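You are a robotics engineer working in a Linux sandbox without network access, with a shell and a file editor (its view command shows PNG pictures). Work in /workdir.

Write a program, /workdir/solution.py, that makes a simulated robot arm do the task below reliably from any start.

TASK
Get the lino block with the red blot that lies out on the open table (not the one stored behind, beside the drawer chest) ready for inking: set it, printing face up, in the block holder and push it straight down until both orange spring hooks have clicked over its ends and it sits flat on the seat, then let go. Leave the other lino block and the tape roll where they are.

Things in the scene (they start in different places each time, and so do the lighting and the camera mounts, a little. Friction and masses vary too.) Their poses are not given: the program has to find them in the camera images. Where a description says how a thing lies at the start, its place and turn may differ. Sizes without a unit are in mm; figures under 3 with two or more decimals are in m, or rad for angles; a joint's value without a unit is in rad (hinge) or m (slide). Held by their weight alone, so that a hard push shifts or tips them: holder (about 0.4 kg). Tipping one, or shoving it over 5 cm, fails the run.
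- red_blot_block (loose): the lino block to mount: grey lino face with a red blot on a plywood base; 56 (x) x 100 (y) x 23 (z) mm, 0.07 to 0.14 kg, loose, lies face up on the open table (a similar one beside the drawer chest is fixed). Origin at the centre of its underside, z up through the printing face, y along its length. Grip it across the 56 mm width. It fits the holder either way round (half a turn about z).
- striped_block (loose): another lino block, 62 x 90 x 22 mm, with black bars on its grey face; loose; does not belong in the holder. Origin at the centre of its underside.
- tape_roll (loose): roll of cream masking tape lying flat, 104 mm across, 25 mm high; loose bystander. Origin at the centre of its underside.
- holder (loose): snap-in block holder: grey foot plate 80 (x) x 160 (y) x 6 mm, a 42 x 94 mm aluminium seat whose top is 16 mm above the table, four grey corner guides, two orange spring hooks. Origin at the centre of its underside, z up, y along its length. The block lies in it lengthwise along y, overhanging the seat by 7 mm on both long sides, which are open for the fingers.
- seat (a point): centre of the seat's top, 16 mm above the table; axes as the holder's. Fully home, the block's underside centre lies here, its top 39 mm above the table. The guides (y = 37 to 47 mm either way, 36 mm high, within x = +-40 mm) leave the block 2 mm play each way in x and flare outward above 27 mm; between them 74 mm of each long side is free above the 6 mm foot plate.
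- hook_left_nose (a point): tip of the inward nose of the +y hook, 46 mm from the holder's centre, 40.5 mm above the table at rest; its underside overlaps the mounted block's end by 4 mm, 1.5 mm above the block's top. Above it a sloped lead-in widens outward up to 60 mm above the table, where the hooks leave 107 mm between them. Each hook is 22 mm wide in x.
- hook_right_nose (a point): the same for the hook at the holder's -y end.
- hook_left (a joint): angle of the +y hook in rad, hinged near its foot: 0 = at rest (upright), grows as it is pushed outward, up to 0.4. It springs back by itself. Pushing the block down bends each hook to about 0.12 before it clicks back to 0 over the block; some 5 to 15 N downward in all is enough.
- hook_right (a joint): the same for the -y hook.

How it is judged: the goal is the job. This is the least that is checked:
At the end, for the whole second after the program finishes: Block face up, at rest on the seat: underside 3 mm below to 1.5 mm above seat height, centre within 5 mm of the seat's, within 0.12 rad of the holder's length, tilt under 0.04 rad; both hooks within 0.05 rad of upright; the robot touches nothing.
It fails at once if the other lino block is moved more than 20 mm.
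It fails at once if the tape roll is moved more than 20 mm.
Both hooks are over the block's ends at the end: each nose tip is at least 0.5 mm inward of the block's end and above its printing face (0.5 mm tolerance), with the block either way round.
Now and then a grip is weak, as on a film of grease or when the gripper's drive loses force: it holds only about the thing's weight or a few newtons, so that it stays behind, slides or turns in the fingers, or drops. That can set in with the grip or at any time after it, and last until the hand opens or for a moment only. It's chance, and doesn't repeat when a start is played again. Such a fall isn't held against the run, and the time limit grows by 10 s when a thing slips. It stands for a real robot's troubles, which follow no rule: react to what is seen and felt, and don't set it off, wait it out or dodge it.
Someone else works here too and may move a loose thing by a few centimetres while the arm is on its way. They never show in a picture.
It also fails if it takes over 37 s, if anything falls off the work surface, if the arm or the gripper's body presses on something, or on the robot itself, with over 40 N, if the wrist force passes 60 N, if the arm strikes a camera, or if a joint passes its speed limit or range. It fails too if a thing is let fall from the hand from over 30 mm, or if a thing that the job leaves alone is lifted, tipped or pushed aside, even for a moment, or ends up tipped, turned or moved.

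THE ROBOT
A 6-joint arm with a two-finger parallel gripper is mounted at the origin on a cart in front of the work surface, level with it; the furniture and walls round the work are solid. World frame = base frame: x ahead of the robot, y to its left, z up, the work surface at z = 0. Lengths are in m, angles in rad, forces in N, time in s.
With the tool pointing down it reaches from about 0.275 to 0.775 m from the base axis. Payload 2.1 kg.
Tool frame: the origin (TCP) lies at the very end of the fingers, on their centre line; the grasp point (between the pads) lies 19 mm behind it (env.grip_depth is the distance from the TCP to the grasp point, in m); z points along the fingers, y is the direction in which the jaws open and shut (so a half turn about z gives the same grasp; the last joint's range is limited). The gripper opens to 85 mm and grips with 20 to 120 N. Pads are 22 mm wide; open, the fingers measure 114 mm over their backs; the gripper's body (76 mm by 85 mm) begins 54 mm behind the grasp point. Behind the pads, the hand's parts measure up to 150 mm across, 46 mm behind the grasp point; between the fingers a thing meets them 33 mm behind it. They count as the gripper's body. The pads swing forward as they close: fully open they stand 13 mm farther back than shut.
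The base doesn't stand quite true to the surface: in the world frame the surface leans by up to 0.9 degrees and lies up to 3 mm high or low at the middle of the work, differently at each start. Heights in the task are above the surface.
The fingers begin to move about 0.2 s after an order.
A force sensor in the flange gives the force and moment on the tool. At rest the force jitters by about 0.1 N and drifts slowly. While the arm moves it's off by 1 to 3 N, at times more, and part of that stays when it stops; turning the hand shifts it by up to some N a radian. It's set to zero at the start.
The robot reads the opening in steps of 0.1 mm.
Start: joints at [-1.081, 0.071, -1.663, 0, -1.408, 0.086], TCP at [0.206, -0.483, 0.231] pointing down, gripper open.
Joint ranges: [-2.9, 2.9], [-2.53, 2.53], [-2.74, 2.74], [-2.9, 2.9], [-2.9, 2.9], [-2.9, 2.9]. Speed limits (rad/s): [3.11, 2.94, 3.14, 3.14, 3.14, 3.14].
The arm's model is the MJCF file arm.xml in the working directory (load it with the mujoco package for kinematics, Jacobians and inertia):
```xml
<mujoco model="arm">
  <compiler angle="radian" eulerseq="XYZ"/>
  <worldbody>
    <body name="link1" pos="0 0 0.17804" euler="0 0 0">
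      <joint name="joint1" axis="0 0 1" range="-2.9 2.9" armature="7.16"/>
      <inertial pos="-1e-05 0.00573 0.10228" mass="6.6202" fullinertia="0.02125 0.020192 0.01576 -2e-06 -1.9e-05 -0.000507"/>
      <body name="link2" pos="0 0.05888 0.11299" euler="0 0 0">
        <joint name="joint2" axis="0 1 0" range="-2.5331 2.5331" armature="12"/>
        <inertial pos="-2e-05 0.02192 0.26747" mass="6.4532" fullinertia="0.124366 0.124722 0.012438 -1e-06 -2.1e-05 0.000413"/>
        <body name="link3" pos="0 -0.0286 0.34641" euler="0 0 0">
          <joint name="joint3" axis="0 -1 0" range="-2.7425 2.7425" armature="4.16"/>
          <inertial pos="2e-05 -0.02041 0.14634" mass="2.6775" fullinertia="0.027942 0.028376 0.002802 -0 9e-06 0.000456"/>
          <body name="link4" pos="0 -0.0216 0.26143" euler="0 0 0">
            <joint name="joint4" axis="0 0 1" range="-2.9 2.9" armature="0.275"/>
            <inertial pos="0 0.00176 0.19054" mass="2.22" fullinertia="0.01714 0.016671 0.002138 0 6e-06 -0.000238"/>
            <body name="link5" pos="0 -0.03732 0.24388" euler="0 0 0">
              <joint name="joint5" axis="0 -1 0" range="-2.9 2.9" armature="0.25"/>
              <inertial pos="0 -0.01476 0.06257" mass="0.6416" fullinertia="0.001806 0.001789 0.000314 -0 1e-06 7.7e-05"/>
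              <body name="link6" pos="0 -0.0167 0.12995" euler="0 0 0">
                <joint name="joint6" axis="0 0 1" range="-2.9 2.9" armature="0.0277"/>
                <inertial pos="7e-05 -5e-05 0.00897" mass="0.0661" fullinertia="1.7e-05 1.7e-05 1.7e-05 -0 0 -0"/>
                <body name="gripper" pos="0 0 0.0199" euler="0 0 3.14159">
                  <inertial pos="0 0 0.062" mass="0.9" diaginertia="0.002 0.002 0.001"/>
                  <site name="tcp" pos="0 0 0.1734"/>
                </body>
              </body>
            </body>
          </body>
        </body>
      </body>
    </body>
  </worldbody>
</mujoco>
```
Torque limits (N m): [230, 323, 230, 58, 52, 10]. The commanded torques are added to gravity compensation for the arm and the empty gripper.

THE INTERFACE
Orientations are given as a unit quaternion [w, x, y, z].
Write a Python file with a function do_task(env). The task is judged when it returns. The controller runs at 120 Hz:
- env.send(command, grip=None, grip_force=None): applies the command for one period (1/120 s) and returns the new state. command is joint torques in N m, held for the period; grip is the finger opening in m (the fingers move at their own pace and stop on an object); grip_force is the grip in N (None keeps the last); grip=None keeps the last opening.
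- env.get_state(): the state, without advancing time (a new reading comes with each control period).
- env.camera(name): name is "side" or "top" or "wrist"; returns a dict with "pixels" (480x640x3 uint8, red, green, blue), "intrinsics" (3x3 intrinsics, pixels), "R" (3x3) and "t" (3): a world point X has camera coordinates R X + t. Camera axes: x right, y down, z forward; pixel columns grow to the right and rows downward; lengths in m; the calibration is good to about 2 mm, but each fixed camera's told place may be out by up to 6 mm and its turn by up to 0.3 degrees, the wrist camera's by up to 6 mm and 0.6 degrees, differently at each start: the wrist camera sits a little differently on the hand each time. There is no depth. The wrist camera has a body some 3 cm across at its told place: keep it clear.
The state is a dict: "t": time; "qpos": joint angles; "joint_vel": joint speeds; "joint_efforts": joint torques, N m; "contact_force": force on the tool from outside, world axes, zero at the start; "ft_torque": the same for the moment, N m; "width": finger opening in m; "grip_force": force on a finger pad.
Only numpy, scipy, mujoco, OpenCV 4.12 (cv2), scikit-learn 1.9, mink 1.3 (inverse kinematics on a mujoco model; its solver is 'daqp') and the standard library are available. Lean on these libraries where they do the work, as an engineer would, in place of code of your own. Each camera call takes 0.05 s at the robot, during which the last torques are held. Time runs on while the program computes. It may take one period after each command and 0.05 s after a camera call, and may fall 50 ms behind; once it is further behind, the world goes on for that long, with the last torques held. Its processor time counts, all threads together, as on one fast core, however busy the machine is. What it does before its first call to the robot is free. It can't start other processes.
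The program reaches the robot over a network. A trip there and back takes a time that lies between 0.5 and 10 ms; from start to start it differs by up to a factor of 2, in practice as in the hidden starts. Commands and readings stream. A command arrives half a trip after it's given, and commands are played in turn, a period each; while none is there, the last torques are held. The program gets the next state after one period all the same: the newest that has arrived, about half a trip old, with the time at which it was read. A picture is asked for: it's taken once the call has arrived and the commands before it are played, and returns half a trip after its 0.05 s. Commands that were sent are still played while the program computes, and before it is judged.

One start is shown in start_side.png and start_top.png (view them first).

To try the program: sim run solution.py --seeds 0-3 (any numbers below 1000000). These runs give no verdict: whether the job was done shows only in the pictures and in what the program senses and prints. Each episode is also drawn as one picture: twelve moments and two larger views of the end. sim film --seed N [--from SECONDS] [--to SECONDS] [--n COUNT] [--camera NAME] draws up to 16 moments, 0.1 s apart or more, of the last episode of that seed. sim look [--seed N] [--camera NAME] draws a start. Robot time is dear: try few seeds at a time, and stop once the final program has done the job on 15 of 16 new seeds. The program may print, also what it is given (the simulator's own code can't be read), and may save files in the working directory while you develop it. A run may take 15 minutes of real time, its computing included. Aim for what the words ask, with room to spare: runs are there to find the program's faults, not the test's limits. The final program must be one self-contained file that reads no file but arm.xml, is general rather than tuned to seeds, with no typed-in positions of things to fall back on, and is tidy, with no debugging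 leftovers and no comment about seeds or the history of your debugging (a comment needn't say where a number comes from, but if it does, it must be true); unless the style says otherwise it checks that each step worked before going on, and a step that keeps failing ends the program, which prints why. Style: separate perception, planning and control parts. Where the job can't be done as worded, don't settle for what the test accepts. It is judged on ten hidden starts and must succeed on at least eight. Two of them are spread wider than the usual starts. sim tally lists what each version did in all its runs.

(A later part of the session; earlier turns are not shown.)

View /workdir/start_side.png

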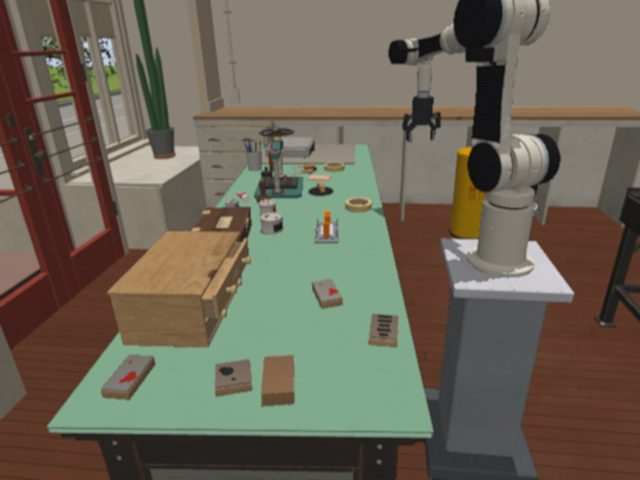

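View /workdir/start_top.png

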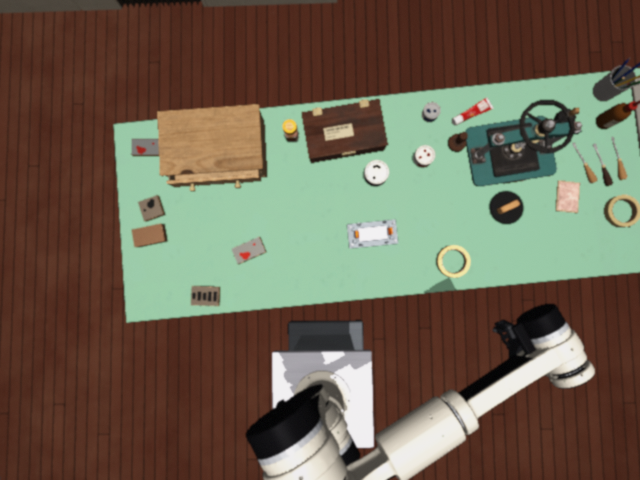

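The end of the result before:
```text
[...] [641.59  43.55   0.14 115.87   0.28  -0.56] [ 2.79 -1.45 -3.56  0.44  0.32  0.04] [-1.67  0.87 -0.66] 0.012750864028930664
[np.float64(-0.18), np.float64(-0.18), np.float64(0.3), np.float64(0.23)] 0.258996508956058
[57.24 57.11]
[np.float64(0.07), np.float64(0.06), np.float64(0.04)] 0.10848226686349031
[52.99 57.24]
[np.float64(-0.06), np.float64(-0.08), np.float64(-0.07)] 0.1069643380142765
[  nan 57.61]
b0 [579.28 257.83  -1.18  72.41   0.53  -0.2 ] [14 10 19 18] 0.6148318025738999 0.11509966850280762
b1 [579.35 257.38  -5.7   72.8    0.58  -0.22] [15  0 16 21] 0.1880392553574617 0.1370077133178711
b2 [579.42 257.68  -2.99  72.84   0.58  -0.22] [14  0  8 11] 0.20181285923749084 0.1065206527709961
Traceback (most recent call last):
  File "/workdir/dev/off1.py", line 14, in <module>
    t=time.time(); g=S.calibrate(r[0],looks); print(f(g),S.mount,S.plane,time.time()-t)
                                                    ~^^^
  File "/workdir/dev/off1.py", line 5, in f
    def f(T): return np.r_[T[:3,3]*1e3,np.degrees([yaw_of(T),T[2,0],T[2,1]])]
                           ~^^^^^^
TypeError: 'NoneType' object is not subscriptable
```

```bash
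cd /workdir; python - <<'E'
import re
s=open('solution.py').read()
s=s.replace("box_corners((-0.038, 0.038), (-0.043, 0.043), (-0.1, -0.073))","box_corners((-0.017, 0.017), (-0.043, 0.043), (-0.1, -0.08))")
s=s.replace("""            links = side * np.array([opening / 2, 0.075])
""","""            links = side * np.array([opening / 2 - 0.008, 0.075])
""")
s=s.replace("(-0.013, 0.013), pad, (-0.05, 0.0)","(-0.013, 0.013), pad, (-0.05, -0.003)")
open('solution.py','w').write(s)
s=open('dev/off1.py').read()
s=s.replace("; looks.append((v,r[1]))","; looks.append((v,r[1])); draw(k,v,r[1])").replace("def tool(k)","""def draw(k,v,e):
    im=P[k]['pixels'][...,::-1].copy(); im[v.known==0,0]=200; im=cv2.resize(im,None,fx=3,fy=3,interpolation=0)
    for p in e.pixels: cv2.circle(im,tuple(np.round(p*3+1).astype(int).tolist()),1,(0,255,255),-1)
    cv2.imwrite(f'data/e_{k}.png',im)
def tool(k)""")
open('dev/off1.py','w').write(s)
E
python dev/off1.py; python -c "
import cv2,numpy as np
cv2.imwrite('m.png',np.hstack([cv2.imread(f'data/e_{k}.png')[200:,500:1400] for k in ('b0','b2')]))"
```

View /workdir/m.png

```text
[571.5  263.77   0.    75.     0.     0.  ] [635.86  52.82   0.   112.5    0.     0.  ] 0.2554171085357666
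h0 [636.37  45.36  -2.88 115.93   0.01  -0.03] [24 24 42 50] 0.2882321402759046 0.1535472869873047
h1 [643.34  48.63  -2.25 115.82   0.06   0.01] [14 24 44 44] 0.22418268890395443 0.1894207000732422
h2 [643.27  48.28  -1.8  115.83   0.32   0.01] [14 24 44 44] 0.2715654543744724 0.18089008331298828
[641.63  43.57  -1.05 115.83   0.69  -0.08] [ 2.96 -2.14 -2.28  0.35  0.24  0.02] [-0.88  1.14  0.4 ] 0.02415752410888672
[np.float64(-0.15), np.float64(-0.15), np.float64(0.42), np.float64(0.31)] 0.2750757441761149
[57.64 56.69]
[np.float64(0.1), np.float64(0.08), np.float64(0.14), np.float64(0.07)] 0.13806256268922126
[57.83 56.88]
[np.float64(-0.34), np.float64(-0.16), np.float64(-0.05), np.float64(0.0)] 0.1920052399618141
[58.08 57.3 ]
b0 [579.05 257.95  -2.38  72.35   0.5    0.43] [14 14 20 17] 0.6380940011599694 0.10636162757873535
b1 [578.73 256.57  -5.36  72.6   -1.68   0.43] [15  0 25 30] 0.36178450770515747 0.12055206298828125
b2 [579.3  257.99  -3.89  72.76   0.52   0.41] [14  0 22 28] 0.25969916506416213 0.1139841079711914
Traceback (most recent call last):
  File "/workdir/dev/off1.py", line 18, in <module>
    t=time.time(); g=S.calibrate(r[0],looks); print(f(g),S.mount,S.plane,time.time()-t)
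                                                    ~^^^
  File "/workdir/dev/off1.py", line 5, in f
    def f(T): return np.r_[T[:3,3]*1e3,np.degrees([yaw_of(T),T[2,0],T[2,1]])]
                           ~^^^^^^
TypeError: 'NoneType' object is not subscriptable
```

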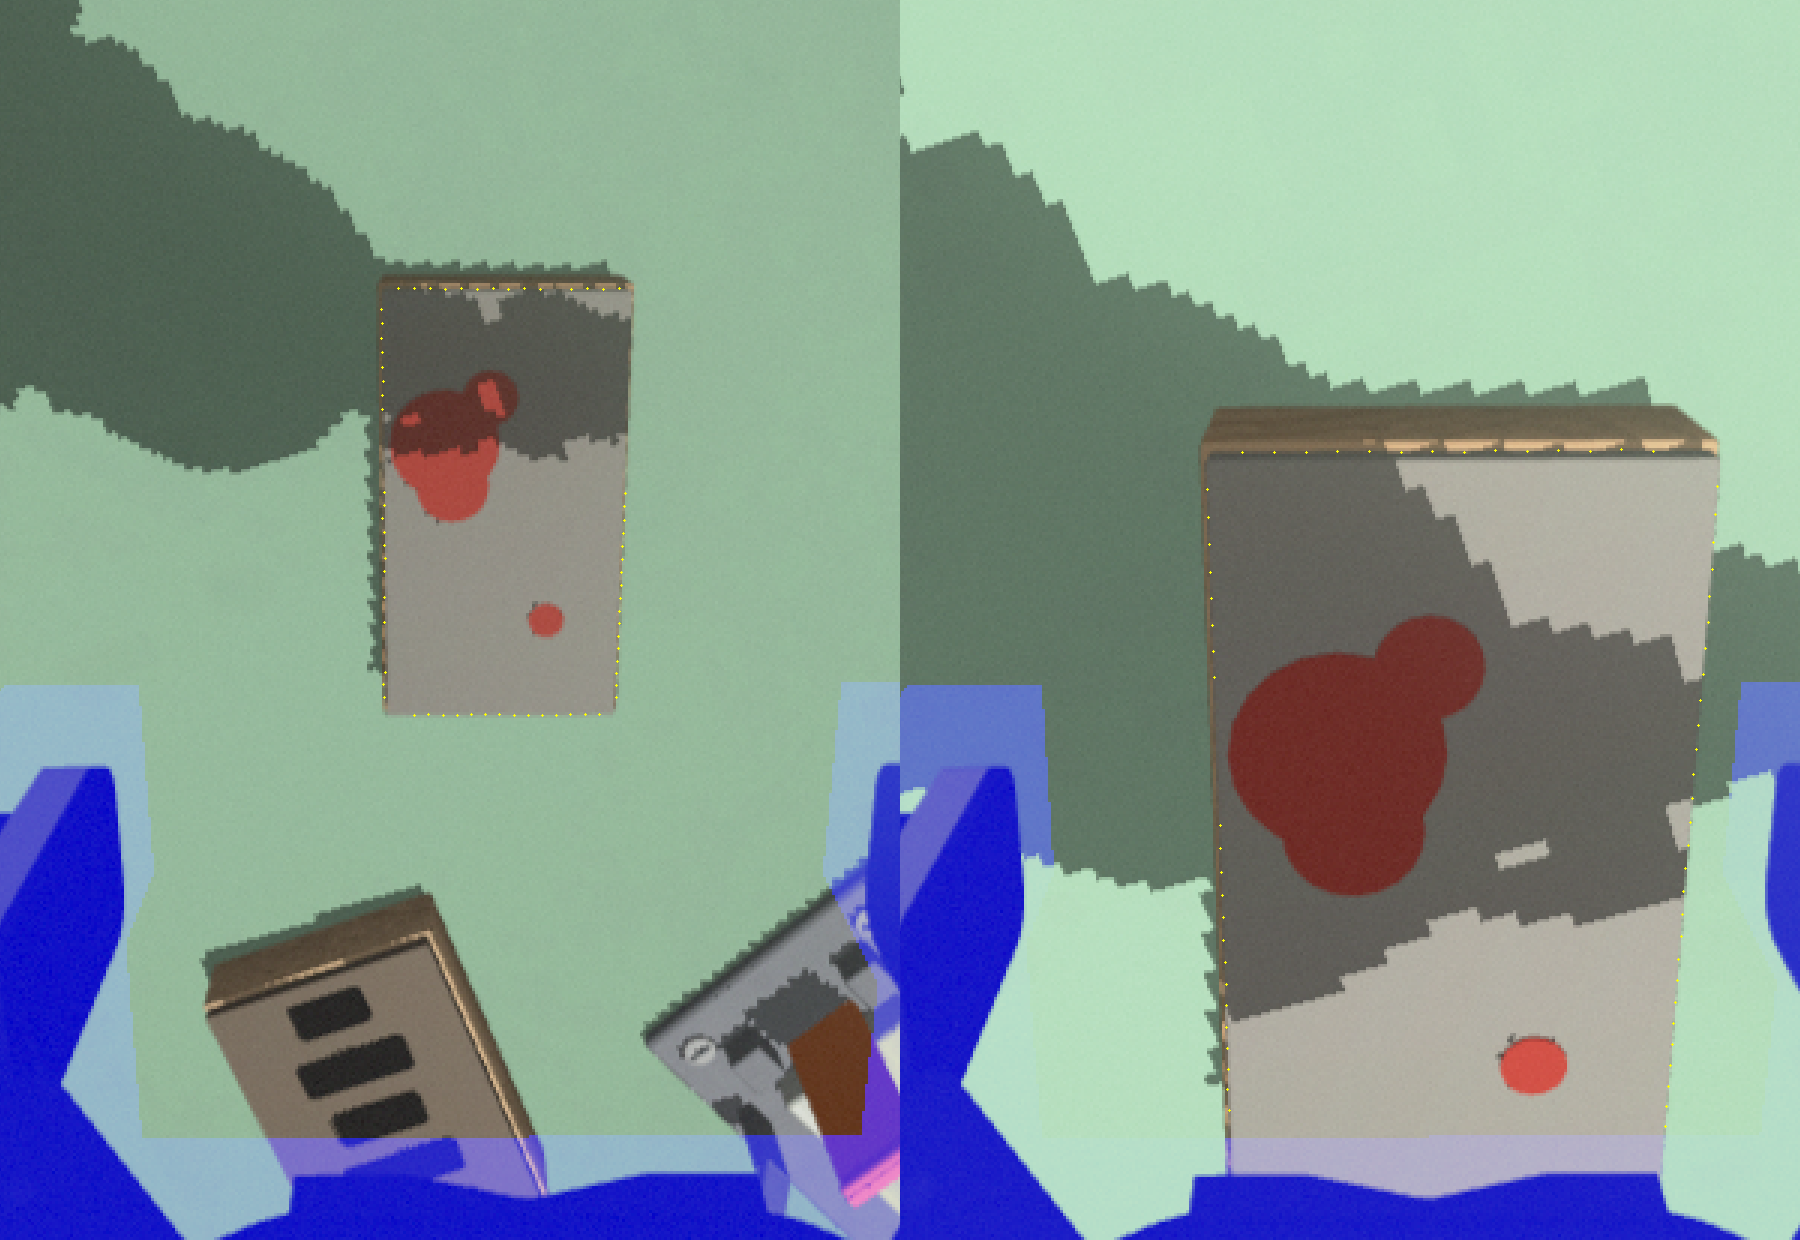

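```bash
cd /workdir; python - <<'E'
s=open('solution.py').read()
s=s.replace("[0.099, 0.055]","[0.098, 0.054]").replace("Shape(LINO, BLOCK[2], 0.0,","Shape(LINO, BLOCK[2], 0.003,")
s=s.replace("""        r, g, b = cv2.split(cv2.GaussianBlur(shot["pixels"].astype(np.float32), (0, 0), 0.7))
        total = r + g + b + 1
        green, warm = (2 * g - r - b) / total, (r - b) / total
        self.chroma = np.dstack([green, warm])
""","""        r, g, b = cv2.split(shot["pixels"].astype(np.float32))
        total = r + g + b + 1
        self.chroma = cv2.GaussianBlur(np.dstack([(2 * g - r - b) / total, (r - b) / total]),
                                       (0, 0), 0.7)
        green, warm = cv2.split(self.chroma)
""")
open('solution.py','w').write(s)
E
python dev/off1.py | sed 's/np.float64//g'
```

```text
[571.5  263.77   0.    75.     0.     0.  ] [635.86  52.82   0.   112.5    0.     0.  ] 0.2235724925994873
h0 [636.38  45.38  -2.77 115.92   0.01  -0.03] [24 24 43 50] 0.29334665566299445 0.1419382095336914
h1 [643.34  48.62  -2.09 115.82   0.06   0.01] [14 24 44 44] 0.22651527138396044 0.13891077041625977
h2 [643.27  48.28  -1.69 115.83   0.3    0.01] [14 24 44 44] 0.26838426661299714 0.13629436492919922
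[641.64  43.58  -0.98 115.83   0.69  -0.09] [ 2.93 -2.13 -2.25  0.35  0.25  0.02] [-0.86  1.16  0.38] 0.014032840728759766
[(-0.15), (-0.15), (0.41), (0.31)] 0.2765036648416954
[57.59 56.67]
[(0.09), (0.08), (0.12), (0.06)] 0.1413727472301797
[57.79 56.87]
[(-0.31), (-0.15), (-0.06), (-0.01)] 0.1875132715615776
[58.02 57.3 ]
b0 [579.03 258.51   0.33  72.63   0.52   0.41] [13 15 24 24] 0.5050943136333409 0.10228538513183594
b1 [578.83 257.82  -1.13  72.79  -0.56   0.42] [15  0 26 30] 0.5179469601289681 0.13906550407409668
b2 [579.18 258.38  -1.55  72.8    0.53   0.4 ] [14  0 22 27] 0.2340566729366431 0.09477734565734863
[578.79 257.77  -3.01  72.77  -0.49   0.51] [ 2.65 -2.19 -0.69  0.48  0.34 -0.01] [-0.01 -0.55  1.1 ] 0.037711143493652344
[(-0.52), (-0.54), (0.33), (0.18)] 0.43385833989891925
[(-0.32), (0.45), (0.61)] 0.3915561638436556
[(0.26), (0.05), (-0.06)] 0.21476429868107522
b0 [578.16 257.26  -3.58  72.74  -2.3    1.82] [  -5.59   -6.34 -153.6    -0.22   -2.3     1.82] 0.07459163665771484
b1 [577.96 256.95  -3.31  72.6   -2.68   2.03] [ -5.94  -6.21 -63.19  -0.06  -2.69   2.03] 0.07683348655700684
b2 [577.32 257.73  -0.89  72.22  -2.39   3.92] [-5.3  -5.38 -6.79 -0.44 -2.39  3.92] 0.0763852596282959
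g0 [571.81 259.6   -0.75  72.68  -2.25   2.47] [-5.29  0.76 -7.14  0.06 -2.26  2.51] 0.06791377067565918
g1 [571.49 259.46  17.77  72.66  -2.19   2.61] [-5.26  0.8  -7.24  0.04 -2.18  2.62] 0.06633162498474121
Traceback (most recent call last):
  File "/workdir/dev/off1.py", line 24, in <module>
    v=V(k); t=time.time(); B=S.track_block(v,g); print(k,f(B),f(relative(tool(k)@POINT_DOWN,B)),time.time()-t)
                                                         ~^^^
  File "/workdir/dev/off1.py", line 5, in f
    def f(T): return np.r_[T[:3,3]*1e3,np.degrees([yaw_of(T),T[2,0],T[2,1]])]
                           ~^^^^^^
TypeError: 'NoneType' object is not subscriptable
```

```bash
cd /workdir; cat > dev/off2.py <<'E'
exec(open('dev/off1.py').read().split("S.blot=")[0])
obs=[]
for j,(fr,pairs) in enumerate(S.sightings):
    for v,e in pairs:
        v.camera=nudge(v.told,S.mount); e=find_edges(v,[HOLDER_SHAPE,BLOCK_SHAPE][j],fr,.004); print(np.bincount(e.sides),[np.median(edge_errors(v,e,fr)[e.sides==s]).round(2) for s in set(e.sides)]); obs.append((j,v,inliers(v,e,fr,2.5)))
def res(x,free,parts=False):
    x=x.copy(); x[15:]*=free; out=[]
    for j,v,e in obs:
        fr=nudge(S.table(x[6:9])@relative(S.table(),S.sightings[j][0]),np.r_[x[9+3*j:11+3*j],0,0,0,x[11+3*j]])
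        p=e.points.copy(); d=x[15+2*j:17+2*j]*5e-4
        p[e.sides<2,0]+=np.sign(p[e.sides<2,0])*d[0]; p[e.sides>1,1]+=np.sign(p[e.sides>1,1])*d[1]
        c=v.intrinsics[:2,2]; u=(v.project(apply(fr,p),nudge(v.told,x[:6]))-c)/v.intrinsics[0,0]
        u=u*(1+x[19]*.01+x[20]*.01*(u**2).sum(1,keepdims=True))*v.intrinsics[0,0]+c+x[21:23]
        out.append(((u-e.pixels)*e.normals).sum(1))
    return out if parts else np.concatenate(out+[x[:6]/S.MOUNT_SPREAD*.3,x[6:9]/S.PLANE_SPREAD*.3,x[15:]*.02])
for free in ([0]*8,[1,1,1,1,0,0,0,0],[0,0,1,1,0,0,0,0],[0,0,1,1,1,0,0,0],[0,0,1,1,0,1,0,0],[0,0,1,1,1,1,0,0],[1,1,1,1,1,1,0,0],[1]*8):
    x=least_squares(res,np.r_[S.mount,S.plane,np.zeros(14)],args=(np.array(free),),loss='soft_l1',f_scale=.4).x
    print(x[:6],x[6:9],x[15:]*free,np.array([r.std() for r in res(x,np.array(free),True)]))
E
python dev/off2.py | sed 's/np.float64//g' | tail -14
```

```text
[24 24 44 50] [(-0.09), (-0.06), (0.6), (0.36)]
[14 24 50 50] [(-0.19), (-0.21), (0.06), (0.12)]
[14 24 47 47] [(-0.89), (-0.33), (0.05), (-0.01)]
[15 15 24 27] [(-0.53), (-0.54), (0.23), (0.17)]
[15 15 24 30] [(-0.37), (-2.04), (0.44), (0.57)]
[15  0 22 27] [(0.32), (0.05), (-0.01)]
[ 2.44 -3.05  1.47  0.42  0.44 -0.29] [ 1.31 -0.86  2.82] [0. 0. 0. 0. 0. 0. 0. 0.] [0.4  0.15 0.28 0.35 0.72 0.36]
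[ 2.93 -1.97  0.68  0.46  0.26 -0.04] [ 0.6  -0.16  0.9 ] [-1.15 -0.97 -0.24 -1.32  0.    0.    0.    0.  ] [0.19 0.13 0.13 0.26 0.19 0.28]
[ 2.92 -2.14 -1.41  0.43  0.25  0.04] [-0.52  0.75  0.86] [-0.   -0.    0.38 -1.11  0.    0.    0.    0.  ] [0.3  0.12 0.17 0.29 0.25 0.31]
[ 2.92 -2.23 -0.54  0.39  0.25 -0.  ] [-0.06  0.55  0.98] [ 0.    0.    0.41 -1.11 -0.36  0.    0.    0.  ] [0.31 0.12 0.17 0.29 0.23 0.31]
[ 2.94 -2.14 -2.04  0.42  0.24  0.02] [-0.8   0.77  0.69] [ 0.   -0.    0.47 -1.06  0.    2.64  0.    0.  ] [0.28 0.13 0.16 0.28 0.21 0.29]
[ 2.94 -2.21 -1.25  0.39  0.23 -0.02] [-0.41  0.59  0.78] [ 0.   -0.    0.49 -1.06 -0.32  2.51  0.    0.  ] [0.29 0.13 0.16 0.28 0.2  0.29]
[ 2.99 -1.53  0.93  0.6   0.26 -0.03] [ 0.68 -0.28  0.8 ] [-2.08 -1.47 -0.83 -1.6   0.54 -1.15  0.    0.  ] [0.2  0.12 0.12 0.25 0.2  0.28]
[ 2.78 -4.21  0.13  1.6   0.55 -0.02] [ 0.55 -0.02  1.1 ] [ 3.72  1.39  2.66  0.11 -2.48 -0.39  1.18 -8.18] [0.13 0.11 0.12 0.26 0.18 0.28]
```

```bash
cd /workdir; python - <<'E'
s=open('solution.py').read()
s=s.replace("[0.098, 0.054])     ","[0.0975, 0.053])    ")
s=s.replace("PLATE = np.array([0.160, 0.080, 0.006])","PLATE = np.array([0.159, 0.079, 0.006])      # the foot plate's outline as it shows in pictures")
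open('solution.py','w').write(s)
E
cat > dev/wrap.py <<'E'

import pickle, glob, time
_FAULT=None
def _f(T): return None if T is None else np.round(np.r_[T[:3,3]*1e3,np.degrees([yaw_of(T),T[2,0],T[2,1]])],1).tolist()
_do=do_task
def do_task(env):
    rec={'pics':[],'log':[]}; J=[]
    class E:
        def get_state(s): return env.get_state()
        def send(s,c,g=None,f=None):
            st=env.get_state()
            if _FAULT: g,f=_FAULT(J[0],st,g,f)
            st=env.send(c,g,f); rec['log'].append(np.r_[st['t'],st['qpos'],J[0].arm.target,st['contact_force'],st['width'],st['grip_force']]); return st
        def camera(s,n):
            c=env.camera(n); c=dict(c); c['name']=n; c['s']=env.get_state(); rec['pics'].append(c); return c
    init=Job.__init__
    def i2(s,e): init(s,e); J.append(s); s.phase=''
    Job.__init__=i2
    def tr(name,extra):
        fn=getattr(Job,name)
        def w(s,*a):
            s.phase=name
            try: r=fn(s,*a)
            except Exception as e: print('%.1f'%s.arm.state['t'],name,'EXC',repr(e)); raise
            print('%.1f'%s.arm.state['t'],name,r,extra(s)); return r
        setattr(Job,name,w)
    cal=lambda s:(s.scene.mount.round(1).tolist(),s.scene.plane.round(1).tolist())
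    tr('study_holder',lambda s:(_f(s.holder),cal(s),round(s.hooks_at_rest*1e3,1))); tr('study_block',lambda s:(_f(s.block),cal(s)))
    tr('grasp',lambda s:(_f(POINT_DOWN@s.held),s.arm.width)); tr('check_grip',lambda s:_f(POINT_DOWN@relative(s.arm.tool,last[0])))
    tr('line_up',lambda s:_f(s.holder)); tr('insert',lambda s:_f(relative(s.holder,s.block))); tr('press',lambda s:'')
    tr('inspect',lambda s:(_f(relative(s.holder,s.block)),_f(s.holder),np.round(last[1]*1e3,1)))
    last=[None,None]; tb=Scene.track_block
    def tb2(s,*a): last[0]=tb(s,*a); return last[0]
    Scene.track_block=tb2
    hr=hook_reach
    def hr2(*a): last[1]=hr(*a); return last[1]
    globals()['hook_reach']=hr2
    try: _do(E())
    finally:
        sc=J[0].scene; rec['sight']=[(f,[(v.told,v.intrinsics) for v,e in p]) for f,p in sc.sightings]; rec['cal']=(sc.mount,sc.plane)
        fn='data/r%d.pkl'%len(glob.glob('data/r*.pkl')); print(fn); pickle.dump(rec,open(fn,'wb'))
E
cat > dev/show.py <<'E'
import sys,pickle; sys.path[:0]=['.','dev']
from solution import *; from plot import plot
r=pickle.load(open(f'data/r{sys.argv[1]}.pkl','rb')); L=np.array(r['log']); M=Model()
P=np.array([M.tool(q)[:3,3] for q in L[:,1:7]]); T=np.array([M.tool(q)[:3,3] for q in L[:,7:13]])
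plot(L[:,0],[('z',P[:,2]),('err mm',(T-P)*1e3),('F',L[:,13:16]),('w',L[:,16]),('gf',L[:,17])],'p.png',H=200)
im=[cv2.putText(cv2.resize(p['pixels'][...,::-1],(480,360),interpolation=cv2.INTER_AREA),'%d %.1f'%(i,p['s']['t']),(5,20),0,.7,(255,0,0),2) for i,p in enumerate(r['pics'])]
if len(sys.argv)>2: im=im[int(sys.argv[2]):][:16]
im+=[im[0]*0]*(-len(im)%4)
cv2.imwrite('m.png',np.vstack([np.hstack(im[i:i+4]) for i in range(0,len(im),4)]))
E
cat > dev/run.sh <<'E'
cd /workdir; cat solution.py dev/wrap.py $2 > dev/traced.py; sim run dev/traced.py --seeds $1 | sed 's/np.float64//g'
E
bash dev/run.sh 1
```

```text
seed 1: stopped at 37.00 s: out of time (37.0 s, 2.07 s of it while the program computed)
  peaks (forces smoothed over 0.04 s; joint_speed as a share of its limit): {'wrist_N': 12.36, 'joint_speed': 0.71}
  printed:
    4.3 study_holder None ([641.7, 43.8, -2.8, -64.1, -0.2, -0.8], ([2.7, -2.9, 1.8, 0.3, 0.3, 0.1], [0.0, -0.2, 1.4]), (56.7))
    5.4 study_block None ([578.5, 258.2, -1.8, -107.4, 0.3, -0.8], ([2.6, -3.4, 1.6, 0.2, 0.4, 0.1], [0.3, -0.0, 1.5]))
    8.0 grasp None ([-0.1, 0.3, -0.4, -0.1, -0.0, -0.0], 0.05382)
    8.6 check_grip 0.0 [-0.1, 0.4, -0.1, -0.0, -0.9, 0.6]
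    10.3 check_grip 0.0 [-0.2, 0.4, -0.2, -0.1, -0.9, 0.6]
    11.3 check_grip 0.0 [-0.2, 0.4, -0.1, -0.1, -0.9, 0.7]
    12.3 check_grip 0.0 [-0.3, 0.3, -0.2, -0.0, -0.9, 0.5]
    13.3 check_grip 0.0 [-0.2, 0.3, -0.1, -0.1, -0.9, 0.5]
    14.3 check_grip 0.0 [-0.2, 0.3, -0.2, -0.0, -0.9, 0.6]
    15.2 line_up False [641.7, 43.9, -2.7, -64.1, -0.3, -0.8]
    19.7 inspect False ([-220.0, 36.4, -0.0, -43.2, -0.0, 0.0], [641.7, 43.9, -2.7, -64.1, -0.3, -0.8], array([nan, nan]))
    Not mounted at 19.7 s: the block couldn't be lined up with the holder and was put back.
    22.3 grasp None ([-0.1, 0.3, -0.4, -0.1, 0.0, -0.0], 0.05382)
    22.8 check_grip 0.0 [0.0, 0.1, -0.3, -0.0, -0.8, 0.3]
    24.6 check_grip 0.0 [-0.2, 0.2, -0.3, -0.0, -0.9, 0.3]
    25.5 check_grip 0.0 [-0.1, 0.4, -0.2, -0.1, -0.9, 0.7]
    26.6 check_grip 0.0 [-0.2, 0.3, -0.3, -0.1, -0.9, 0.5]
    27.6 check_grip 0.0 [-0.1, 0.4, -0.2, -0.1, -0.8, 0.8]
    28.7 check_grip 0.0 [-0.2, 0.2, -0.3, -0.0, -0.9, 0.3]
    29.5 line_up False [641.7, 43.9, -2.7, -64.2, -0.3, -0.8]
    34.0 inspect False ([-220.1, 36.3, 0.0, -43.3, 0.0, -0.0], [641.7, 43.9, -2.7, -64.2, -0.3, -0.8], array([nan, nan]))
    Not mounted at 34.0 s: the block couldn't be lined up with the holder and was put back.
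    36.6 grasp None ([-0.1, 0.4, -0.4, -0.1, 0.0, -0.0], 0.05382)
    data/r0.pkl
seed 1 drawn, picture: /workdir/pics/film_3_1.png
1 run
```

```bash
cd /workdir; python dev/show.py 0 0; cat > dev/off3.py <<'E'
import sys,pickle,time; sys.path.insert(0,'.')
from solution import *
np.set_printoptions(precision=2,suppress=True,linewidth=150)
def f(T): return np.r_[T[:3,3]*1e3,np.degrees([yaw_of(T),T[2,0],T[2,1]])]
M=Model()
def load(n):
    r=pickle.load(open(f'data/r{n}.pkl','rb')); P=r['pics']; S=Scene(); S.overhead=View(P[0]); b=S.survey(BLOCK_SHAPE); h=S.survey(HOLDER_SHAPE)
    V=lambda i:S.wrist_view(P[i],M.tool(P[i]['s']['qpos']),P[i]['s']['width'])
    looks=[]
    for i in (1,2,3): v=V(i); h,e=S.locate(v,HOLDER_SHAPE,h); looks.append((v,e))
    h=S.calibrate(h,looks); v=V(4); b,e=S.locate(v,BLOCK_SHAPE,b); b=S.calibrate(b,[(v,e)]); S.blot=Blot(v,b)
    return P,S,V,h,b
if __name__=='__main__':
    P,S,V,h,b=load(0)
    for i in (8,9):
        v=V(i); B=S.track_block(v,M.tool(P[i]['s']['qpos'])@POINT_DOWN); v.hide_block(B)
        fr,sc=search(v,HOLDER_SHAPE,h,.1,.002,np.arange(-.8,.81,.05)); print(f(fr),sc,f(h)); print(np.bincount(find_edges(v,HOLDER_SHAPE,h,.007).sides))
E
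python dev/off3.py
```

View /workdir/m.png

```text
[633.51  23.85  -2.64 135.93   0.47   0.63] 1.2323768239801944 [641.68  43.79  -2.8  115.88   0.22   0.75]
[ 0 23 11 12]
[641.68  43.79  -2.8  115.88   0.22   0.75] 1.6011659842206916 [641.68  43.79  -2.8  115.88   0.22   0.75]
[ 0 23 31 32]
```

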